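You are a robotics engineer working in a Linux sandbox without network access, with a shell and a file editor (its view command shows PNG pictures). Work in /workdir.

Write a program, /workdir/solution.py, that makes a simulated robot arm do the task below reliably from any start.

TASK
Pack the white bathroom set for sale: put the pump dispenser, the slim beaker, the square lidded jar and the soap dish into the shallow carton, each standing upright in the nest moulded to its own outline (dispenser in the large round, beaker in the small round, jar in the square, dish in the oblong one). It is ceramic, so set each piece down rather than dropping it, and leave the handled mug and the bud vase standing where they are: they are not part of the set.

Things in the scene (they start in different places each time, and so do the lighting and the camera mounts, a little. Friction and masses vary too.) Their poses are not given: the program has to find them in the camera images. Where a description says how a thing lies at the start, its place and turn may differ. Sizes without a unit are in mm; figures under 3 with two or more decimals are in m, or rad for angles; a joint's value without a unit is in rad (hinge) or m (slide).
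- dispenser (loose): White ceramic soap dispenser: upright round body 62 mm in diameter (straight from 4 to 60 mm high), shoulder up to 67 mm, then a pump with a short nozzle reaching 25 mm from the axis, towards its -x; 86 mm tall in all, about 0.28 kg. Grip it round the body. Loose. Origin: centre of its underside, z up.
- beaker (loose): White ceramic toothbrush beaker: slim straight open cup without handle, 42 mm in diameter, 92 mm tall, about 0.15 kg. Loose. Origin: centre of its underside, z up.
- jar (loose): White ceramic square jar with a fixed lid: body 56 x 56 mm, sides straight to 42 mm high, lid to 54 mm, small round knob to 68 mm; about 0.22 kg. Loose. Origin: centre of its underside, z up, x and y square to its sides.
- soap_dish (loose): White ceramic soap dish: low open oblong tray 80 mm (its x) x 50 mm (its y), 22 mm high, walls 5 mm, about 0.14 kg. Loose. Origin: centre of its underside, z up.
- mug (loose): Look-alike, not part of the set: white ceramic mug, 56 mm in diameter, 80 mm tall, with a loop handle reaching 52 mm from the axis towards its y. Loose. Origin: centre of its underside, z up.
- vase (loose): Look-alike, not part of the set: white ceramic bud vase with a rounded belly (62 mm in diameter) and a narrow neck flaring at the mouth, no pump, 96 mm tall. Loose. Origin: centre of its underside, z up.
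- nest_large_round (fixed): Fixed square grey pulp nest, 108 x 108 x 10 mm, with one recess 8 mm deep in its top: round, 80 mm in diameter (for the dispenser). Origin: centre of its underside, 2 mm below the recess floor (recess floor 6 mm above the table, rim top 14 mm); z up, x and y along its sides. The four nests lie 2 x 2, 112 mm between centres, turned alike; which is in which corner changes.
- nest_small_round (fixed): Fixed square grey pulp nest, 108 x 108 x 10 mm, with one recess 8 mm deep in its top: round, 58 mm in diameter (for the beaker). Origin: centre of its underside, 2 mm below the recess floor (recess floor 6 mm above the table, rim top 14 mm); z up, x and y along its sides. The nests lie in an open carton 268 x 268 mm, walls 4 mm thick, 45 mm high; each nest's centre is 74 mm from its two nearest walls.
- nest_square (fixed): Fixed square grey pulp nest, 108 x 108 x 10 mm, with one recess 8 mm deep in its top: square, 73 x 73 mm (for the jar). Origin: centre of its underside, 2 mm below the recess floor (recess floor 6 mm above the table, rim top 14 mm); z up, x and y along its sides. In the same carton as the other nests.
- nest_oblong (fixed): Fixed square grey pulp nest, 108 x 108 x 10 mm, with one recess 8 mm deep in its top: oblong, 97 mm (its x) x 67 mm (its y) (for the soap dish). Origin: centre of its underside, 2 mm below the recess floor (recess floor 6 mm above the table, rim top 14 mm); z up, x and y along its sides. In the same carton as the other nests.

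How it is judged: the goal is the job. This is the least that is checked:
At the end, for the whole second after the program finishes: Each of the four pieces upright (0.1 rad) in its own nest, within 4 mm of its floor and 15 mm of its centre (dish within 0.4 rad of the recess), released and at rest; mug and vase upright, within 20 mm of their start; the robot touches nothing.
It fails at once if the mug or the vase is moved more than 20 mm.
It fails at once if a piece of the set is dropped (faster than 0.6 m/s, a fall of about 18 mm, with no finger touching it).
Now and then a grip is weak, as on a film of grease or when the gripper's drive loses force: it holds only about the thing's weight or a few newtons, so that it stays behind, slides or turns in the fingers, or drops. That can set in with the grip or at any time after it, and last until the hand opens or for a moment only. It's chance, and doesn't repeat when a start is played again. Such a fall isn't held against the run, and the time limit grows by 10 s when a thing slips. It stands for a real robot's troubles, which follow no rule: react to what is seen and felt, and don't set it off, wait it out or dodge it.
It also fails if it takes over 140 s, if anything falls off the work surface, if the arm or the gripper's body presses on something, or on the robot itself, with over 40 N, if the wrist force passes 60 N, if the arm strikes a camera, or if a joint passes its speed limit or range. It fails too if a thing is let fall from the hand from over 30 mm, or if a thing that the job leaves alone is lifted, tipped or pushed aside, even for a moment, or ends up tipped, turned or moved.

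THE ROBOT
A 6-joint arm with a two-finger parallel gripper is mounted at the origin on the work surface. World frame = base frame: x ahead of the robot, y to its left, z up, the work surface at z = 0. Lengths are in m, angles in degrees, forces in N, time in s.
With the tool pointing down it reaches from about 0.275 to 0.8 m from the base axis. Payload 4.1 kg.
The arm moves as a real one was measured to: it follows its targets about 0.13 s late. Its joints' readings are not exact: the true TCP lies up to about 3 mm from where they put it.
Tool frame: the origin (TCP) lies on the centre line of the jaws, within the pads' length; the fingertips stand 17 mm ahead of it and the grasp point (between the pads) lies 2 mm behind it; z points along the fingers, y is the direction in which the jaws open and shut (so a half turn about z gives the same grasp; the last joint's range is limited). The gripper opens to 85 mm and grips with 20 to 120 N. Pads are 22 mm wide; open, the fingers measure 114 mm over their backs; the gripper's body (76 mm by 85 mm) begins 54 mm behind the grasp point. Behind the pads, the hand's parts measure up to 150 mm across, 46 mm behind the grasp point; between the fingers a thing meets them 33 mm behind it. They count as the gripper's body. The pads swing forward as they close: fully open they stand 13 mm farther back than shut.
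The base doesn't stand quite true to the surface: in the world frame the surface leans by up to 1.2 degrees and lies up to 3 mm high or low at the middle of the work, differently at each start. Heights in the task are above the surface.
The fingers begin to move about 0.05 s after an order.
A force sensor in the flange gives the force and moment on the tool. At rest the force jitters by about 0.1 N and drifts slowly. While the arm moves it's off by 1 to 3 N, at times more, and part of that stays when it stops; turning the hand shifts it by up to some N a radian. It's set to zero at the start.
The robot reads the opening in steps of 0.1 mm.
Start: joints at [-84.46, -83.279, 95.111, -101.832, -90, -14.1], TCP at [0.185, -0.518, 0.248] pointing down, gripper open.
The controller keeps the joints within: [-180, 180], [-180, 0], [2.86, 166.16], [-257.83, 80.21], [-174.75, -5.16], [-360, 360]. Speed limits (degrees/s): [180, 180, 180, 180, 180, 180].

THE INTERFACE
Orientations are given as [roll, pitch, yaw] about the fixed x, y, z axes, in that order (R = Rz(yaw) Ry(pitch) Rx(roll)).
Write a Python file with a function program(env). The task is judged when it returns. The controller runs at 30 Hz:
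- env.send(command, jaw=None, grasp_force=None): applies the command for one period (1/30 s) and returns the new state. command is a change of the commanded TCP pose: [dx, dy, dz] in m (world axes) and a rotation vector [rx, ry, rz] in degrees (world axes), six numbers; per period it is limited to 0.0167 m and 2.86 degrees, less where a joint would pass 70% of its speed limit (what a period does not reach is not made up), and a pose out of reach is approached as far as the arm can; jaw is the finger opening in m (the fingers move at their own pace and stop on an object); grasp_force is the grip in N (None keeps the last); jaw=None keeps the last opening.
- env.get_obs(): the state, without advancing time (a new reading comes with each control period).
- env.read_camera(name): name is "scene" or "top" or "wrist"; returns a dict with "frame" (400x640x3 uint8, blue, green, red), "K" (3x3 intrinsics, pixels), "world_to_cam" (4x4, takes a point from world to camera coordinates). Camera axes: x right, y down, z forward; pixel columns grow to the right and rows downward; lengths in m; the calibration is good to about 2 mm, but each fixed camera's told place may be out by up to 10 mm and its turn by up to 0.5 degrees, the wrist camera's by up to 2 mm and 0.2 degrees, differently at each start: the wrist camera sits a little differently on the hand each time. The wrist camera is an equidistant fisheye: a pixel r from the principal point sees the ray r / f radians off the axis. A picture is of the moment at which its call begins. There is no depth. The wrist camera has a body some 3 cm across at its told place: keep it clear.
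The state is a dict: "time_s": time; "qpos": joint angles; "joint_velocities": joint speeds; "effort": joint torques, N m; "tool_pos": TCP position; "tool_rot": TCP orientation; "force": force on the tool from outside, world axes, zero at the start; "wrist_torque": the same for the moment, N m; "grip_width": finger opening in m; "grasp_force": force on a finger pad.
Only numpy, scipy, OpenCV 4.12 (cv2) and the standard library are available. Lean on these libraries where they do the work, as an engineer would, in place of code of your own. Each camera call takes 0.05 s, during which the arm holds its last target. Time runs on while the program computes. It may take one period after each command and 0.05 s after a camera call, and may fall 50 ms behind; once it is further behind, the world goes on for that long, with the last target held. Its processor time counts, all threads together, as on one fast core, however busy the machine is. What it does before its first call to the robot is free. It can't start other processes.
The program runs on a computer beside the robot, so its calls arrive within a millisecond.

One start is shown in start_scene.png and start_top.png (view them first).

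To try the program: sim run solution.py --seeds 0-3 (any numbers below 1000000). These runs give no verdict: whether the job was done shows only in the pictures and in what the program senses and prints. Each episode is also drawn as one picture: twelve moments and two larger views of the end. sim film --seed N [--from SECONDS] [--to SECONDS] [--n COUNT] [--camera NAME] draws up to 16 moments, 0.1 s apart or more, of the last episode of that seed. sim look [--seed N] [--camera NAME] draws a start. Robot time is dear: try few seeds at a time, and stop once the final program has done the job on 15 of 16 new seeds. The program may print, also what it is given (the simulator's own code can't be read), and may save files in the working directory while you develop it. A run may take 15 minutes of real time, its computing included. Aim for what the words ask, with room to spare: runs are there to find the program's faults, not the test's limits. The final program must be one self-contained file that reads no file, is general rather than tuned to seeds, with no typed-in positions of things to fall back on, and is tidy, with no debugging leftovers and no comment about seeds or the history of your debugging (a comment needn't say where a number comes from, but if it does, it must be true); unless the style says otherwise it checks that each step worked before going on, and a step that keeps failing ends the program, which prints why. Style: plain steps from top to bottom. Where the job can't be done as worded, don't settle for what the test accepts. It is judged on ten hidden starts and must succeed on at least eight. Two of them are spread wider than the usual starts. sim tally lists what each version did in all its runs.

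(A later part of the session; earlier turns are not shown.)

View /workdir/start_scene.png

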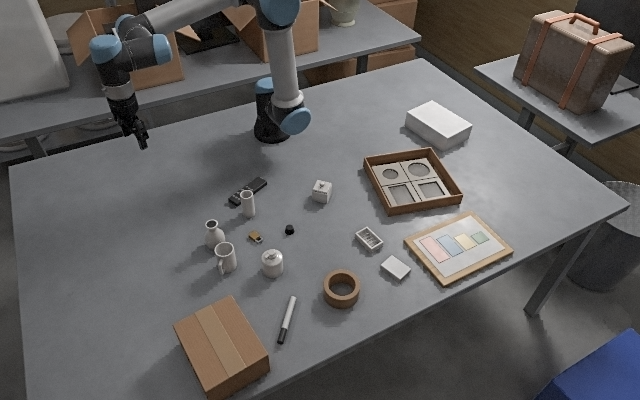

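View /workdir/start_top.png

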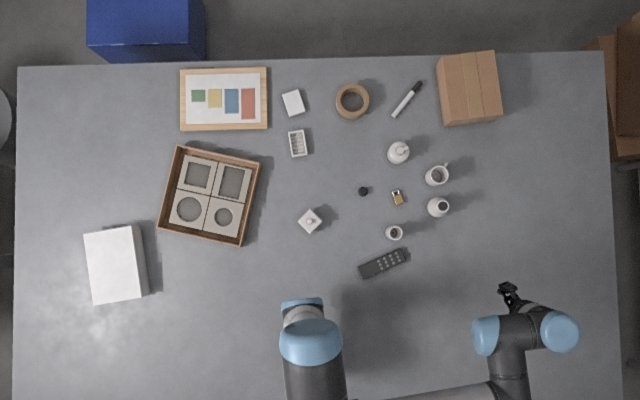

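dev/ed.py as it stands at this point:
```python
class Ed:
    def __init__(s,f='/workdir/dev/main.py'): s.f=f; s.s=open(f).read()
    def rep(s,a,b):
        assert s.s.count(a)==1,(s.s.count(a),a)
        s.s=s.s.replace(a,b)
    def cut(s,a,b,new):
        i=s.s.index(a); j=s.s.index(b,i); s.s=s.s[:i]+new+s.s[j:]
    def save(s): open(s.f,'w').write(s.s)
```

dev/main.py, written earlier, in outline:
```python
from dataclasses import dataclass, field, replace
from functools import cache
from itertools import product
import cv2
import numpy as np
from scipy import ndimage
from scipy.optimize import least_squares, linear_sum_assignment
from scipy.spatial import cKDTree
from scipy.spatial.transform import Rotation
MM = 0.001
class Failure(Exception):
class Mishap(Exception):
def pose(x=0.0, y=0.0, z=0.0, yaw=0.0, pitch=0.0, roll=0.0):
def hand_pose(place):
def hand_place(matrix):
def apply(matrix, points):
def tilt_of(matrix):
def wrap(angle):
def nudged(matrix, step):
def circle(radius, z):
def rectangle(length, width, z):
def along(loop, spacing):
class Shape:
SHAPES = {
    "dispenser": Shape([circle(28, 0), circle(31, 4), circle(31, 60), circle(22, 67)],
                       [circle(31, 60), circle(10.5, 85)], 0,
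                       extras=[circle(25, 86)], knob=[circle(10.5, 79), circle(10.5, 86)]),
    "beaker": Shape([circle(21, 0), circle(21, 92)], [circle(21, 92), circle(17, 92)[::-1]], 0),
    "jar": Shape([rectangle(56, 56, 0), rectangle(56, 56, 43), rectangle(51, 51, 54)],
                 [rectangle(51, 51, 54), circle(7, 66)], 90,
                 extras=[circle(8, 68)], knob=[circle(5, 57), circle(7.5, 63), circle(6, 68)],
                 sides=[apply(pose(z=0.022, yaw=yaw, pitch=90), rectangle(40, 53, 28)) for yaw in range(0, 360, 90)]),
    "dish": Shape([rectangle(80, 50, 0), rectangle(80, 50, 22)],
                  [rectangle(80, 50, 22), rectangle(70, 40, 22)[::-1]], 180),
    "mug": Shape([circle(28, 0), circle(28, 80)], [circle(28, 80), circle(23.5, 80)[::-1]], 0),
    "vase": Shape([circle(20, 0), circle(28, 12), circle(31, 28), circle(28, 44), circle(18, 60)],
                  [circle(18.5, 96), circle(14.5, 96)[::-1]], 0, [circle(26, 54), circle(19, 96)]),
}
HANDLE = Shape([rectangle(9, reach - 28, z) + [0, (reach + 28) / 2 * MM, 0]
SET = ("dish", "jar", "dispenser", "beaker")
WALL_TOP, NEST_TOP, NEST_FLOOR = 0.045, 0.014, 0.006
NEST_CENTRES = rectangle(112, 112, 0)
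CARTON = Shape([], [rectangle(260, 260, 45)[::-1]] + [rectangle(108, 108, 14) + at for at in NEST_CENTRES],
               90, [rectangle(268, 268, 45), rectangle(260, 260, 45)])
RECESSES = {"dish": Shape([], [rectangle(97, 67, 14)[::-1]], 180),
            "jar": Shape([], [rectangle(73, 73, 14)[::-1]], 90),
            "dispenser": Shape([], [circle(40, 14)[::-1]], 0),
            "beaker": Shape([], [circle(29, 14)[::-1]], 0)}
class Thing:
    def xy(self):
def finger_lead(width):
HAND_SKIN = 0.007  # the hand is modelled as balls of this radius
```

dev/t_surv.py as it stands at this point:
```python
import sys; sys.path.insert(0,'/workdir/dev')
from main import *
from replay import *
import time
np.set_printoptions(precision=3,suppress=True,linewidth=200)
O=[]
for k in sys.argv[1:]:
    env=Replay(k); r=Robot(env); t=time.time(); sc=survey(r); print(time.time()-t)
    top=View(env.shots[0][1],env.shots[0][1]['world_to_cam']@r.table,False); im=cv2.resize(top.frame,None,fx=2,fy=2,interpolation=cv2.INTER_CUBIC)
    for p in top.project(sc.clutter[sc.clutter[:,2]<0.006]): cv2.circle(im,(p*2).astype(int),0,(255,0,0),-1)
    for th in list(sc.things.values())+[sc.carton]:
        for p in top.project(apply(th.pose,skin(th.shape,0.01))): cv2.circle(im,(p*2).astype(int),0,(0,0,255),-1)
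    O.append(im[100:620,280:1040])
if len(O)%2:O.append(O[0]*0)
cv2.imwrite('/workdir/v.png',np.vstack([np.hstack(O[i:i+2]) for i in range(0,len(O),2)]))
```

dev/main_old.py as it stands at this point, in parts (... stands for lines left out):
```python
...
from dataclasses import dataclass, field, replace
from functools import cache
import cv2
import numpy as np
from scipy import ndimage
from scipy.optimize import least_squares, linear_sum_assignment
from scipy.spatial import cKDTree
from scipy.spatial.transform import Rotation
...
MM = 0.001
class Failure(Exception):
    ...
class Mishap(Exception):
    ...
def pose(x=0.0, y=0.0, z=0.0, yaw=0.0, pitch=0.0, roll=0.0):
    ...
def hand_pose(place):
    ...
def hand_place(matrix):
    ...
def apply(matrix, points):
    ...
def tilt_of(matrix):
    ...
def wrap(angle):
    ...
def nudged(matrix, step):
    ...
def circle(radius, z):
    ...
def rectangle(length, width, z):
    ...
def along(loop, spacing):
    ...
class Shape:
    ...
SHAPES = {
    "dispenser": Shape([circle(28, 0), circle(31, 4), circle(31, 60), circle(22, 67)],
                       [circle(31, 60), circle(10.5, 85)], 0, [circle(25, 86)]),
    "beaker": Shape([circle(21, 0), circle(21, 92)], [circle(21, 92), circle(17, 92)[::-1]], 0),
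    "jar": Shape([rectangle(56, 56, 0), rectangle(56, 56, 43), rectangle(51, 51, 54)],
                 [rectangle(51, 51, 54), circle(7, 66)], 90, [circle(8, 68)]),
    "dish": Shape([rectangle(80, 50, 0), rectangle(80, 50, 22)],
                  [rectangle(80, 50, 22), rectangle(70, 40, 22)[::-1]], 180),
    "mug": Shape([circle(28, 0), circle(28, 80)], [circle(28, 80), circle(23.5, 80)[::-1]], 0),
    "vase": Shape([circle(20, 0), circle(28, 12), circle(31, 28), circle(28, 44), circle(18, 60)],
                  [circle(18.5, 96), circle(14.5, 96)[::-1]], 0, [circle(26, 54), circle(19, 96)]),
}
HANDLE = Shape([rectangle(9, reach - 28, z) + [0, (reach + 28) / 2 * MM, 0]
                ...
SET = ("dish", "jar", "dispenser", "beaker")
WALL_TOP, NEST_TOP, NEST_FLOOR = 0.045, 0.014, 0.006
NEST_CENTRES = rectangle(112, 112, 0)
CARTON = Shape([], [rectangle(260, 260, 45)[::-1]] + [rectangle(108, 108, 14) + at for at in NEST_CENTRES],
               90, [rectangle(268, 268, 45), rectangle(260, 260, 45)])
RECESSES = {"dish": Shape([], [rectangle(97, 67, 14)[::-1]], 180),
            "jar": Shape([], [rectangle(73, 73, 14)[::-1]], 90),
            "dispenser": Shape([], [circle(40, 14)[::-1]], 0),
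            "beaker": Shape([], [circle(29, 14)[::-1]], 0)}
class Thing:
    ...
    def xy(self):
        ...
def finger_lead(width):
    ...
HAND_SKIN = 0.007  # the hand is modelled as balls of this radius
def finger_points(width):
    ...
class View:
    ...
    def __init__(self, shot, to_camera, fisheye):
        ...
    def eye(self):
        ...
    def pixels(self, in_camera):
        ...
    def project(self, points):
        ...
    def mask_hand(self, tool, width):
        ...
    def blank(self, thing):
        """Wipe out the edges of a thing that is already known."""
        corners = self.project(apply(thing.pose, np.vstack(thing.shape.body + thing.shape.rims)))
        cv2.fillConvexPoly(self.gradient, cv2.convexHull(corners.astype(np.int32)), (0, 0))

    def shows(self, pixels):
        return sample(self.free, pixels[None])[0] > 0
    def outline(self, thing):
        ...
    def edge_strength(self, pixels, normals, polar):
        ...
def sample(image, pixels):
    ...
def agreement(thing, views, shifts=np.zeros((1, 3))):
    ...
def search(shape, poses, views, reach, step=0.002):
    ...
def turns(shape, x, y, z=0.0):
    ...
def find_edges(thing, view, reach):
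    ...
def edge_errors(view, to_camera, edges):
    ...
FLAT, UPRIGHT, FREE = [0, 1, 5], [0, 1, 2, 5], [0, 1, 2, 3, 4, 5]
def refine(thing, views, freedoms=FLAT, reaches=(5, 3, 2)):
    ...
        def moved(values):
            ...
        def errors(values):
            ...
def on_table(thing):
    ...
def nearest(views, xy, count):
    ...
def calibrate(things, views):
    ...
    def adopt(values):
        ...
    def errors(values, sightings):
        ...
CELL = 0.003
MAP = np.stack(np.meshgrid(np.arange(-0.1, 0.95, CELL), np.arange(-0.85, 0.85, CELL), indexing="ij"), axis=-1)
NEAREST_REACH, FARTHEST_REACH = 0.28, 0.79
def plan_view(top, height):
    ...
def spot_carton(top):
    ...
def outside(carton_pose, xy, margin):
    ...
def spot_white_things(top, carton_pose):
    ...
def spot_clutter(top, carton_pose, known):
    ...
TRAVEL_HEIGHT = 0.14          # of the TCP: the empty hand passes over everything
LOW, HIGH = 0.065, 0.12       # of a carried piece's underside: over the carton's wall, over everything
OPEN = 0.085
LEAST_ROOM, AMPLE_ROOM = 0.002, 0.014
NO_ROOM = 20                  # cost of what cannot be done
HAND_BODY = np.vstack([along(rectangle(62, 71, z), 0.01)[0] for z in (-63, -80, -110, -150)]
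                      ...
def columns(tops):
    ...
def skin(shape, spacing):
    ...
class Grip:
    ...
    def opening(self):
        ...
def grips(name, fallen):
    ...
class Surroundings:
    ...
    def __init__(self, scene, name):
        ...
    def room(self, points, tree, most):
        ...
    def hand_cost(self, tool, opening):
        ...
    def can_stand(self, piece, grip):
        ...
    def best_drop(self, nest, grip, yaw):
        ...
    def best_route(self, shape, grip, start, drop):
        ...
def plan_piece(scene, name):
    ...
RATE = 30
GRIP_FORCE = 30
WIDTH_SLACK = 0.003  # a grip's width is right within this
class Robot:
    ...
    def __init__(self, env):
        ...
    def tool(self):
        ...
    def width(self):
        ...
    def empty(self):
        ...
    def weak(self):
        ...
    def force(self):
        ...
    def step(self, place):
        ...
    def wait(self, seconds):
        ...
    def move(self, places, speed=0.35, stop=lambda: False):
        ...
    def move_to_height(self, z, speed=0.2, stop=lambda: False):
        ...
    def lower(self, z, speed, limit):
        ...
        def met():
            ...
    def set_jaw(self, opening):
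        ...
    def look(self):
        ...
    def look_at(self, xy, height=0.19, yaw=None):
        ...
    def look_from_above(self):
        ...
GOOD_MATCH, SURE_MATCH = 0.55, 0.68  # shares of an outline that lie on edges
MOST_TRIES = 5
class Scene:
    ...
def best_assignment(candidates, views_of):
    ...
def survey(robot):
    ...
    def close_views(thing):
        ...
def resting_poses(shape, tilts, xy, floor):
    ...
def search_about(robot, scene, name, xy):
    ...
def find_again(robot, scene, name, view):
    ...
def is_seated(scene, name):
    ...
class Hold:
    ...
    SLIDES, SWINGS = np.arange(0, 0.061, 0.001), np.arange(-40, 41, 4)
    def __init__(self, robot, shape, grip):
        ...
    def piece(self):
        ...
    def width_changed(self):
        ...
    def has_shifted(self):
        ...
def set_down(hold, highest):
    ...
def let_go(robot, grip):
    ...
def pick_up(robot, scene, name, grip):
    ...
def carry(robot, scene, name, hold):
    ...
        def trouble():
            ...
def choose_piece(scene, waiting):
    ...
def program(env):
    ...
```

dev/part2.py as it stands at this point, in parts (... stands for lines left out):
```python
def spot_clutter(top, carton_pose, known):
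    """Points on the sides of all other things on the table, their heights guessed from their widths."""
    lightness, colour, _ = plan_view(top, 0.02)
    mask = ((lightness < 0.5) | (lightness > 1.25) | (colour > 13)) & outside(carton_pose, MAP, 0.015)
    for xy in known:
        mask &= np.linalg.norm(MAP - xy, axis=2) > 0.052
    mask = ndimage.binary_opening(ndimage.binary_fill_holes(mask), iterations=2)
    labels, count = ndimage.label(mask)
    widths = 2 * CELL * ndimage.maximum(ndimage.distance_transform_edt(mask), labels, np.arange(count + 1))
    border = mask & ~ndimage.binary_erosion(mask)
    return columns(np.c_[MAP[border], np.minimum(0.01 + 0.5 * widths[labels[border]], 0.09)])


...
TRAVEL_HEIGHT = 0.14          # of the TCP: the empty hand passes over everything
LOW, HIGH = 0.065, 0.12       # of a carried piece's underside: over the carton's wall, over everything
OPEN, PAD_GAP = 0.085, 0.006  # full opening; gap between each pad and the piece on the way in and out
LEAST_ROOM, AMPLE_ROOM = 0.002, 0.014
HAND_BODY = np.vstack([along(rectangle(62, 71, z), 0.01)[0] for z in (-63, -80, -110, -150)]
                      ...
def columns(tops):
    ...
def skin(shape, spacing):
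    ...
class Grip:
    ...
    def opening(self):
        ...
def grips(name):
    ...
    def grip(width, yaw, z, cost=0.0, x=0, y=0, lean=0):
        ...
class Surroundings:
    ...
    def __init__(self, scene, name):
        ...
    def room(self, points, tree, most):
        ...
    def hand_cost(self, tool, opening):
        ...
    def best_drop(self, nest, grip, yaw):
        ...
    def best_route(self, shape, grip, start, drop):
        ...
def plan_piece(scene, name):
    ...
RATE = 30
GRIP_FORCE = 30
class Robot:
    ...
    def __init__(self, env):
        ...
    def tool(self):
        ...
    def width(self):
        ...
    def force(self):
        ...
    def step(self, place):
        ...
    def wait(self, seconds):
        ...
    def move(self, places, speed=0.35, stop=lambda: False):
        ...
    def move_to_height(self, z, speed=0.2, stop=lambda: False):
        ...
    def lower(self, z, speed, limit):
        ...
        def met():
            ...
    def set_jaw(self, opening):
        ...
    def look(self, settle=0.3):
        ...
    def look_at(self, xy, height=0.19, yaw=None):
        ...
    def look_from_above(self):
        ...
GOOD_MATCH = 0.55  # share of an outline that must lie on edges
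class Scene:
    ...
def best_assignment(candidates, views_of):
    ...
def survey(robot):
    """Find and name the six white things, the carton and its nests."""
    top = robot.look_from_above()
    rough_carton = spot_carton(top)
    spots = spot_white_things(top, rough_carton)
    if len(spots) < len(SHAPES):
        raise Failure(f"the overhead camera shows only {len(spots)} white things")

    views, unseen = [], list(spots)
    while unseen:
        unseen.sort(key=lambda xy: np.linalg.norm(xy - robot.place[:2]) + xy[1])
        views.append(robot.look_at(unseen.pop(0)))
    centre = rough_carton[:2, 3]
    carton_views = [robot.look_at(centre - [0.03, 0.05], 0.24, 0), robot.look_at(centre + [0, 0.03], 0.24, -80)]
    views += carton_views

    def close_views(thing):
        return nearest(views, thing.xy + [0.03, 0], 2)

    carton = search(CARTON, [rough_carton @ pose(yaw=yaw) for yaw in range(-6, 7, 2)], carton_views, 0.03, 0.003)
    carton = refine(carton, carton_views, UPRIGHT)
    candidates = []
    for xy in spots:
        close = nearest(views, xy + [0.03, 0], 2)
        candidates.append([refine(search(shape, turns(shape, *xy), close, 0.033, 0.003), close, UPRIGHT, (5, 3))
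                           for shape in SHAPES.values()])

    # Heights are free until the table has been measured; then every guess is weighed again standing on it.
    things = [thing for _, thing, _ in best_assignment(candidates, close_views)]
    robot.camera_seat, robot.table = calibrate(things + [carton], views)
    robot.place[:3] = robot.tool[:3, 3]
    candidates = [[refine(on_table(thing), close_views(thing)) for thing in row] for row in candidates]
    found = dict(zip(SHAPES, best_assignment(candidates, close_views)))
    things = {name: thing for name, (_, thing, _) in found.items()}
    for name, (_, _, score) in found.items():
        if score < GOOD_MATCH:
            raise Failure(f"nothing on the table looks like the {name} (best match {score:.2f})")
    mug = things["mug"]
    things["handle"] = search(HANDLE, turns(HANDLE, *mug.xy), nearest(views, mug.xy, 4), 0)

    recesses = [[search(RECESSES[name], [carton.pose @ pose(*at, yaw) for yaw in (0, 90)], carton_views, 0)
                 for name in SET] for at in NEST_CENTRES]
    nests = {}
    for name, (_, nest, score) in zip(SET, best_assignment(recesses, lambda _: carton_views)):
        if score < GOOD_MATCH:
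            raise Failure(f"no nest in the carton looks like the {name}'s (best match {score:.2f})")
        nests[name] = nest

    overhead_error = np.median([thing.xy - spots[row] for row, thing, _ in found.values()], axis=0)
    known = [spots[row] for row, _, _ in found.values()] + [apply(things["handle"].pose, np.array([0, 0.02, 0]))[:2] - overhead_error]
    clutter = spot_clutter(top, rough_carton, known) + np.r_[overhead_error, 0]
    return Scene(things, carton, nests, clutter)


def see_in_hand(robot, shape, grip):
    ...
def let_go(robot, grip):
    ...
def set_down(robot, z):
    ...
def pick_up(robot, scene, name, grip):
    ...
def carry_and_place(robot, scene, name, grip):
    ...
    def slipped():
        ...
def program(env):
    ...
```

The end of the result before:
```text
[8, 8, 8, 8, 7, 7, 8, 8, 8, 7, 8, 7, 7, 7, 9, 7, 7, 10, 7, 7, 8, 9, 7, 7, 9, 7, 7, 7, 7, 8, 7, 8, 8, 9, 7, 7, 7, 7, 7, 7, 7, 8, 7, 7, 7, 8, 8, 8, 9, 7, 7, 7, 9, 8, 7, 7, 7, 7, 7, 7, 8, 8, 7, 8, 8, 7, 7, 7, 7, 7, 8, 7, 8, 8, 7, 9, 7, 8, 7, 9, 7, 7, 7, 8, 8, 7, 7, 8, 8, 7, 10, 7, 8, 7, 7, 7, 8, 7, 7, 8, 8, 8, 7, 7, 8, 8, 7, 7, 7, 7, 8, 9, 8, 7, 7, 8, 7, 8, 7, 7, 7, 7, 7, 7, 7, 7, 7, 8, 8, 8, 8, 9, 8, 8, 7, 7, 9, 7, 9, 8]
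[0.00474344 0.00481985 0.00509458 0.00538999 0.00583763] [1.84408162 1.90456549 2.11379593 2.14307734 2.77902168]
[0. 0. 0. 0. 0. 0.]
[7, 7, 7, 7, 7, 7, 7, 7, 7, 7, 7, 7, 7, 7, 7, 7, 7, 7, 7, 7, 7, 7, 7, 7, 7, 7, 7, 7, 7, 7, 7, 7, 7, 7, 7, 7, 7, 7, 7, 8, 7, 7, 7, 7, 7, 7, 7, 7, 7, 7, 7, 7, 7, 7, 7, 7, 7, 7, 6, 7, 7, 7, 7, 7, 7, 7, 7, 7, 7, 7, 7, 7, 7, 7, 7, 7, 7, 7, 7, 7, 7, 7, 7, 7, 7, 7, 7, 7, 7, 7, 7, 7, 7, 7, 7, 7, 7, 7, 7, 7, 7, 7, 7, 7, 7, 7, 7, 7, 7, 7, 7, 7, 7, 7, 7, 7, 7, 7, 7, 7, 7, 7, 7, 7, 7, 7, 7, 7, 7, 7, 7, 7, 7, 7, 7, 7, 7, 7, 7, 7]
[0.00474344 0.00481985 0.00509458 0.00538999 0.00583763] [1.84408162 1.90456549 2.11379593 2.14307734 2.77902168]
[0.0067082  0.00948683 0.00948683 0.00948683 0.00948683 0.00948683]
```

```bash
cd /workdir; cat > dev/after.py <<'E'

# ---- dev: before/after overhead comparison, with the clutter model drawn in
_p2=_program; _survey=survey; K={}
def survey(robot):
    K['r']=robot; K['s']=_survey(robot); return K['s']
def _program(env):
    _p2(env); r=K['r']; r.move(r.home); r.wait(0.4); a=env.shots[0][1]; b=env.read_camera('top')
    top=View(a,a['world_to_cam']@r.table,False); A=cv2.resize(a['frame'],None,fx=2,fy=2,interpolation=cv2.INTER_CUBIC); sc=K['s']
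    for p in top.project(sc.clutter[sc.clutter[:,2]<0.0051]): cv2.circle(A,(p*2).astype(int),0,(255,0,0),-1)
    h=sc.things['handle']
    for p in top.project(apply(h.pose,skin(h.shape,0.005))): cv2.circle(A,(p*2).astype(int),0,(0,0,255),-1)
    B=cv2.resize(b['frame'],None,fx=2,fy=2,interpolation=cv2.INTER_CUBIC); D=cv2.resize(np.clip(cv2.absdiff(a['frame'],b['frame']).astype(int)*4,0,255).astype(np.uint8),None,fx=2,fy=2)
    cv2.imwrite('/workdir/dev/data/ba_'+hashlib.md5(a['world_to_cam'].tobytes()).hexdigest()[:5]+'.png',np.hstack([x[130:590,320:990] for x in (A,B,D)]))
E
for s in 58 76 106 124; do (cat dev/main.py dev/harness.py dev/after.py > dev/devrun.py; sim run dev/devrun.py --seeds $s | grep -v -e route); done; python3 -c "
import cv2,glob,os,numpy as np
F=sorted(glob.glob('dev/data/ba_*.png'),key=os.path.getmtime); cv2.imwrite('v.png',np.vstack([cv2.imread(f) for f in F]))"
```

View /workdir/v.png

```text
seed 58: ran (79.73 s, 4.26 s of it while the program computed)
  peaks (forces smoothed over 0.04 s; joint_speed as a share of its limit): {'wrist_N': 8.64, 'joint_speed': 0.54}
  printed:
    {'dispenser': 0.88, 'beaker': 0.89, 'jar': 0.81, 'dish': 0.98, 'mug': 0.83, 'vase': 0.76} 7 [-0.012  0.013  1.     0.004] [-1.477 -0.847  0.   ]
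    dish {'dish': 0.29, 'jar': 0.32, 'dispenser': 0.48, 'beaker': 0.16}
      pre [ 0.101 -0.108] [0.968] [ 0.583 -0.092  0.026  8.627 -0.    -0.   ] 0.0 18.9833
      in hand 0.94 0.94 0.049 33
      in hand 0.96 0.96 0.049 33
      set down 0.7 0.7 [3.557 4.353 1.44 ] 0.049
      seen dish [-0.084 -0.334] [0.979] 30.55
    jar {'jar': 0.32, 'dispenser': 0.48, 'beaker': 0.16}
      pre [ 0.409 -0.635] [0.769] [ 0.659 -0.198  0.033  9.414 -0.    -0.   ] 0.0 32.975
      in hand 0.92 0.92 0.0555 36
      in hand 0.94 0.94 0.0555 36
      set down 0.4 0.4 [3.949 4.15  0.504] 0.0555
      seen jar [-0.124 -0.226] [0.868] 44.7083
    beaker {'dispenser': 0.52, 'beaker': 0.16}
      pre [ 0.197 -0.103] [0.89] [ 0.486 -0.014  0.061 -1.157 -0.    -0.   ] 0 46.3667
      in hand 0.93 0.93 0.0416 31
      in hand 0.93 0.93 0.0416 31
      set down 0.5 0.5 [3.236 6.373 0.736] 0.0416
      seen beaker [-0.318 -0.368] [0.969] 57.1
    dispenser {'dispenser': 0.52}
      pre [-0.273 -0.052] [0.813] [ 0.395 -0.482  0.054 -2.028 -0.    -0.   ] 0 60.0167
      in hand 0.92 0.92 0.0607 33
      in hand 0.75 0.75 0.0607 33
      set down 0.7 0.7 [4.554 4.357 1.271] 0.0607
      seen dispenser [ 0.191 -0.323] [0.895] 73.8167
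      seen dish [ 0.069 -0.327] [0.992] 74.9
      seen jar [-0.115 -0.172] [0.883] 74.9
      seen dispenser [ 0.54  -0.328] [0.881] 74.9
      seen beaker [-0.127 -0.73 ] [0.972] 74.9
    All four pieces stand in their nests.
    rec 0018e
seed 58 drawn, picture: /workdir/pics/film_24_58.png
1 run
seed 76: ran (78.78 s, 4.99 s of it while the program computed)
  peaks (forces smoothed over 0.04 s; joint_speed as a share of its limit): {'wrist_N': 11.25, 'joint_speed': 0.48}
  printed:
    {'dispenser': 0.93, 'beaker': 0.84, 'jar': 0.8, 'dish': 0.96, 'mug': 0.88, 'vase': 0.82} 6 [ 0.008 -0.007  1.    -0.003] [-1.686  0.509  0.   ]
    jar {'dish': 1.38, 'jar': 0.26, 'dispenser': 0.42, 'beaker': 0.22}
      pre [0.086 0.208] [0.81] [  0.495  -0.01    0.033 -25.038  -0.     -0.   ] 0.0 16.8667
      in hand 0.93 0.93 0.0555 34
      in hand 0.9 0.9 0.0555 34
      set down 0.7 0.7 [ 1.168 -0.827  1.48 ] 0.0555
      seen jar [-0.328 -0.148] [0.885] 27.3667
    beaker {'dish': 1.38, 'dispenser': 0.42, 'beaker': 0.24}
      pre [ 0.044 -0.19 ] [0.926] [ 0.635 -0.07   0.061  4.355 -0.    -0.   ] 0 29.2167
      in hand 0.96 0.96 0.0419 31
      in hand 0.92 0.92 0.0419 31
      set down 0.5 0.5 [ 1.394 -1.206  0.291] 0.0419
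      seen beaker [-0.183 -0.237] [0.977] 40.65
    dispenser {'dish': 1.38, 'dispenser': 0.42}
      pre [-0.058 -0.159] [0.932] [ 0.53  -0.325  0.054 -1.787 -0.    -0.   ] 0 43.475
      in hand 0.92 0.92 0.0608 33
      in hand 0.92 0.92 0.0608 33
      set down 0.5 0.5 [ 1.382 -1.211  0.978] 0.0608
      seen dispenser [ 0.177 -0.203] [0.934] 55.7417
    dish {'dish': 0.87}
      pre [0.008 0.025] [0.967] [ 0.516 -0.414  0.026 -7.691 -0.    -0.   ] 0.0 58.4167
      in hand 0.95 0.95 0.049 33
      in hand 0.92 0.92 0.049 33
      set down 0.4 0.4 [ 1.681 -0.853  1.753] 0.049
      seen dish [ 0.141 -0.077] [0.996] 72.9
      seen dish [ 0.419 -0.184] [0.992] 73.9833
      seen jar [-0.206 -0.289] [0.932] 73.9833
      seen dispenser [ 0.534 -0.236] [0.938] 73.9833
      seen beaker [ 0.176 -0.08 ] [0.986] 73.9833
    All four pieces stand in their nests.
    rec c649c
seed 76 drawn, picture: /workdir/pics/film_25_76.png
1 run
seed 106: ran (95.73 s, 4.17 s of it while the program computed)
  peaks (forces smoothed over 0.04 s; joint_speed as a share of its limit): {'wrist_N': 11.57, 'joint_speed': 0.52}
  printed:
    {'dispenser': 0.92, 'beaker': 0.92, 'jar': 0.85, 'dish': 1.0, 'mug': 0.91, 'vase': 0.79} 7 [ 0.013  0.012  1.    -0.006] [-0.304 -0.199  0.   ]
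    jar {'dish': 0.57, 'jar': 0.22, 'dispenser': 0.37, 'beaker': 0.4}
      pre [ 0.166 -0.447] [0.738] [ 0.673 -0.115  0.033 -2.632 -0.    -0.   ] 0.0 17.475
      in hand 0.92 0.92 0.0555 36
      in hand 0.91 0.91 0.0555 36
      set down -0.1 -0.1 [-1.415 -1.799  1.486] 0.0555
      seen jar [ 0.169 -0.428] [0.855] 28.475
    dispenser {'dish': 0.57, 'dispenser': 0.33, 'beaker': 0.38}
      pre [-0.084 -0.19 ] [0.87] [ 0.563 -0.284  0.054  1.884 -0.    -0.   ] 0 30.5667
      in hand 0.85 0.76 0.0604 36
      shifted [ 0.     0.     0.059 -0.    -0.    -0.   ] [0.693]
      set down -0.3 5.0 [-2.298 -2.975  1.926] 0.0604
    The dispenser needs another try: the grip was weak as it was lifted.
      seen dispenser [ -53.065 -553.396] [0.928] 37.45
    dispenser {'dish': 0.57, 'dispenser': 0.33, 'beaker': 0.38}
      pre [0.07  0.143] [0.862] [ 0.563 -0.285  0.054 -3.197 -0.    -0.   ] 0 38.4083
      in hand 0.83 0.55 0.0611 4
      shifted [  0.      0.      0.066 -20.      0.     -0.   ] [0.611]
      set down -16.8 -5.0 [-1.459 -1.25   1.126] 0.0613
    The dispenser needs another try: the grip was weak as it was lifted.
      seen dispenser [ -52.892 -553.465] [0.938] 46.125
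    dispenser {'dish': 0.57, 'dispenser': 0.33, 'beaker': 0.38}
      pre [ 0.113 -0.037] [0.86] [ 0.564 -0.285  0.054  3.871 -0.    -0.   ] 0 47.1667
      in hand 0.9 0.9 0.061 33
      in hand 0.92 0.92 0.061 33
      set down 0.2 0.2 [-2.176 -2.449  1.573] 0.061
      seen dispenser [ 0.125 -0.43 ] [0.932] 59.7667
    dish {'dish': 0.57, 'beaker': 0.38}
      pre [0.002 0.006] [0.975] [ 0.35  -0.437  0.026 19.152 -0.    -0.   ] 0.0 62.6833
      in hand 0.96 0.96 0.0491 33
      in hand 0.94 0.94 0.0491 33
      set down -0.2 -0.2 [-1.854 -1.429  1.646] 0.0491
      seen dish [ 0.384 -0.443] [0.989] 76.05
    beaker {'beaker': 0.38}
      pre [ 0.114 -0.086] [0.929] [ 0.513 -0.188  0.061  4.269 -0.    -0.   ] 0 78.1
      in hand 0.96 0.96 0.042 31
      in hand 0.92 0.92 0.042 31
      set down 0.1 0.1 [-2.419 -2.538  1.253] 0.042
      seen beaker [ 0.065 -0.442] [0.973] 89.9333
      seen dish [ 0.666 -0.313] [0.986] 91.1167
      seen jar [ 0.037 -0.325] [0.852] 91.1167
      seen dispenser [ 0.106 -0.392] [0.952] 91.1167
      seen beaker [ 0.055 -0.37 ] [0.978] 91.1167
    All four pieces stand in their nests.
    rec 80251
    WEAK 33.3 33.7 [ 0.562 -0.285  0.052] 0.061 12.8
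    WEAK 40.9 44.2 [ 0.563 -0.285  0.052] 0.061 4.4
seed 106 drawn, picture: /workdir/pics/film_26_106.png
1 run
seed 124: ran (74.86 s, 4.34 s of it while the program computed)
  peaks (forces smoothed over 0.04 s; joint_speed as a share of its limit): {'wrist_N': 13.14, 'joint_speed': 0.55}
  printed:
    {'dispenser': 0.96, 'beaker': 0.98, 'jar': 0.86, 'dish': 0.97, 'mug': 0.95, 'vase': 0.86} 6 [-0.017  0.006  1.     0.007] [-0.456  0.88   0.   ]
    dispenser {'dish': 0.53, 'jar': 0.32, 'dispenser': 0.19, 'beaker': 0.32}
      pre [-0.005 -0.133] [0.917] [ 0.57  -0.174  0.054  3.307 -0.    -0.   ] 0 16.2833
      in hand 0.95 0.95 0.0608 33
      in hand 0.91 0.91 0.0608 33
      set down 0.7 0.7 [-0.811  2.198  1.46 ] 0.0608
      seen dispenser [0.302 0.127] [0.844] 27.35
    jar {'dish': 0.57, 'jar': 0.3, 'beaker': 0.32}
      pre [-0.12  -0.087] [0.796] [ 0.529 -0.364  0.033 -4.092 -0.    -0.   ] 0.0 29.5583
      in hand 0.94 0.94 0.0555 35
      in hand 0.84 0.84 0.0555 35
      set down 0.4 0.4 [-2.588  2.625  1.289] 0.0555
      seen jar [ 0.391 -0.09 ] [0.831] 41.4583
    dish {'dish': 0.57, 'beaker': 0.36}
      pre [-0.219 -0.041] [0.985] [ 0.458 -0.162  0.026 31.495 -0.    -0.   ] 0.0 43.1917
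      in hand 0.97 0.97 0.0491 33
      in hand 0.94 0.94 0.0491 33
      set down 0.6 0.6 [-1.081  2.063  1.622] 0.0491
      seen dish [ 0.096 -0.151] [0.992] 54.8583
    beaker {'beaker': 0.36}
      pre [-0.047  0.016] [0.893] [ 0.482 -0.257  0.061 -1.237 -0.    -0.   ] 0 57.0083
      in hand 0.96 0.96 0.0408 31
      in hand 0.83 0.83 0.0408 31
      set down 0.5 0.5 [-1.192  1.945  0.781] 0.0408
      seen beaker [-0.046  0.154] [0.835] 69.2583
      seen dish [ 0.59  -0.205] [0.993] 70.4417
      seen jar [ 0.341 -0.288] [0.925] 70.4417
      seen dispenser [ 0.635 -0.159] [0.985] 70.4417
      seen beaker [ 0.333 -0.016] [0.947] 70.4417
    All four pieces stand in their nests.
    rec a5170
seed 124 drawn, picture: /workdir/pics/film_27_124.png
1 run
```

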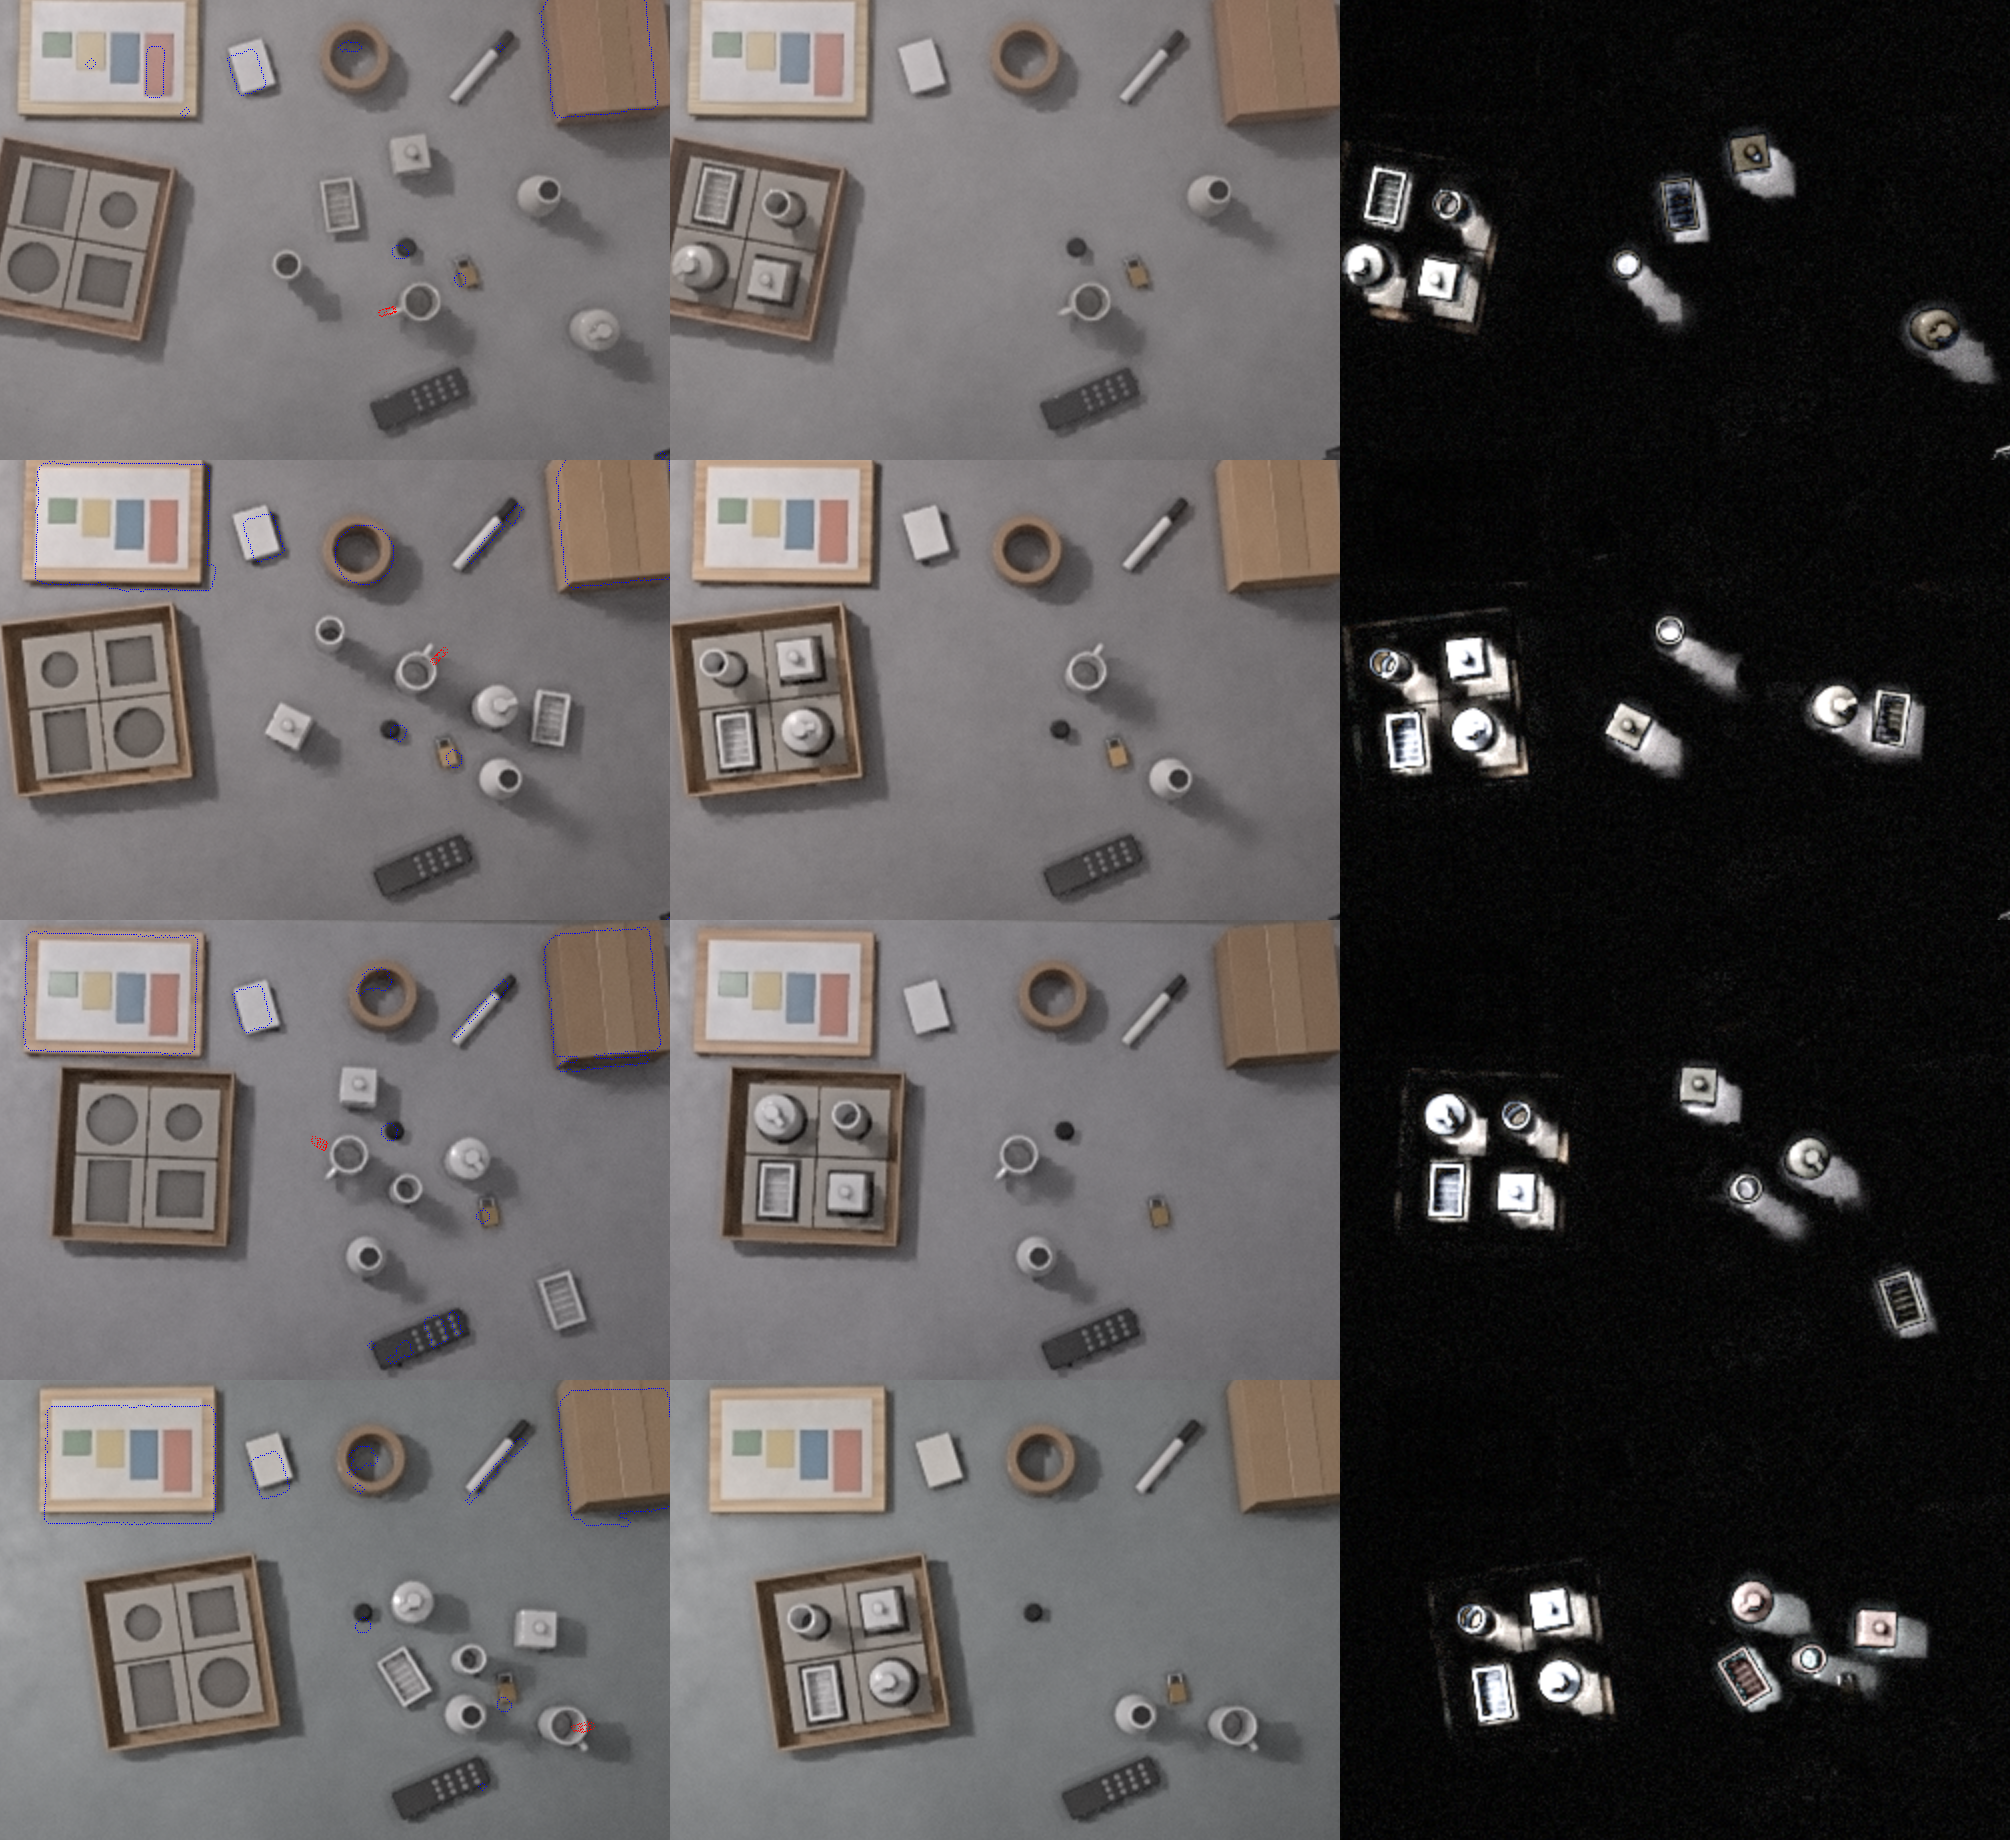

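```bash
cd /workdir; python3 - <<'E'
import sys; sys.path.insert(0,'/workdir/dev')
from ed import Ed
e=Ed()
e.rep('''        corners = self.project(apply(thing.pose, np.vstack(thing.shape.body + thing.shape.rims)))
        cv2.fillConvexPoly(self.gradient, cv2.convexHull(corners.astype(np.int32)), (0, 0))
''','''        corners = self.project(apply(thing.pose, np.vstack(thing.shape.body + thing.shape.rims)))
        hull = cv2.convexHull(corners.round().astype(np.int32))
        cv2.fillConvexPoly(self.gradient, hull, (0, 0))
        cv2.polylines(self.gradient, [hull], True, (0, 0), 5)
''')
e.rep('''    things["handle"] = search(HANDLE, turns(HANDLE, *mug.xy), nearest(views, mug.xy, 4), 0)

''','')
e.rep('''    overhead_error =''','''    mug_views = nearest(views, mug.xy, 5)
    for view, thing in product(mug_views, things.values()):
        view.blank(thing)
    things["handle"] = search(HANDLE, turns(HANDLE, *mug.xy), mug_views, 0)

    overhead_error =''')
e.rep('(lightness < 0.5) | (lightness > 1.25) | (colour > 13)','(lightness < 0.6) | (lightness > 1.15) | (colour > 8)')
e.rep('''    mask = ndimage.binary_opening(ndimage.binary_fill_holes(mask), iterations=2)
''','''    mask = ndimage.binary_opening(ndimage.binary_fill_holes(ndimage.binary_closing(mask)), iterations=2)
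    mask = ndimage.binary_dilation(mask)
''')
e.save()
E
cat > dev/t_surv.py <<'E'
import sys; sys.path.insert(0,'/workdir/dev')
from main import *
import main,pickle,glob,io,contextlib
from multiprocessing import Pool
np.set_printoptions(precision=3,suppress=True,linewidth=200)
class FR:
    def __init__(s,D):
        s.D=D; s.table=np.eye(4); s.place=np.array([.185,-.5,.25,0,0,0]); s.tool=np.eye(4); k=[i for i,d in enumerate(D) if i>0 and d[2]['tool_pos'][2]>.23]; s.car=k[:2]; s.rest=list(range(1,k[0])); s.V=[]
    def look_from_above(s): return View(s.D[0][1],s.D[0][1]['world_to_cam'],False)
    def look_at(s,xy,h=0.19,yaw=None):
        i=s.car.pop(0) if h>.2 else min(s.rest,key=lambda i:np.linalg.norm(s.D[i][2]['tool_pos'][:2]-xy+[.03,0]))
        _,c,o=s.D[i]; v=View(c,c['world_to_cam'],True); r=o['tool_rot']; v.mask_hand(pose(*o['tool_pos'],r[2],r[1],r[0]),.085); s.V.append(v); return v
def f(p):
    r=FR(pickle.load(open(p,'rb'))[0]); ba=main.best_assignment; M=[]
    def spy(c,vo):
        S=np.array([[agreement(t,vo(t))[0] for t in row] for row in c]); a,b=linear_sum_assignment(-S); tot=S[a,b].sum(); m=9
        for i,j in zip(a,b):
            T=S.copy(); T[i,j]=-9; x,y=linear_sum_assignment(-T); m=min(m,tot-T[x,y].sum())
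        M.append(round(float(m),2)); return ba(c,vo)
    main.best_assignment=spy
    with contextlib.redirect_stdout(io.StringIO()): sc=survey(r)
    main.best_assignment=ba
    h=sc.things['handle']; v=nearest(r.V,h.xy+[.03,0],1)[0]; im=v.frame.copy()
    for q in v.outline(h)[1]: cv2.circle(im,q.round().astype(int),1,(0,0,255),-1)
    top=r.look_from_above(); A=top.frame.copy()
    for q in top.project(sc.clutter[sc.clutter[:,2]<0.0051]): cv2.circle(A,q.round().astype(int),0,(255,0,0),-1)
    return np.hstack([im[60:300,240:440],A[60:300,230:500]]),M
F=[p for p in sorted(glob.glob('dev/data/?????.pkl'))]
R=Pool(4).map(f,F); print([r[1] for r in R]); O=[r[0] for r in R]
while len(O)%4:O.append(O[0]*0)
cv2.imwrite('/workdir/v.png',np.vstack([np.hstack(O[i:i+4]) for i in range(0,len(O),4)]))
E
OMP_NUM_THREADS=1 python3 dev/t_surv.py
```

View /workdir/v.png

```text
[[0.37, 0.33, 1.03], [0.77, 0.77, 1.0], [0.54, 0.52, 1.01], [0.47, 0.45, 1.02], [0.64, 0.8, 0.96], [0.21, 0.41, 1.06], [0.4, 0.46, 1.11], [0.48, 0.46, 1.0], [0.62, 0.74, 1.0], [0.73, 0.73, 1.05], [0.72, 0.71, 1.01], [0.29, 0.42, 0.98], [0.62, 0.61, 1.0], [0.75, 0.82, 1.05], [0.71, 0.8, 0.99], [0.4, 0.47, 1.03], [0.49, 0.51, 1.02], [0.39, 0.4, 1.02]]
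```

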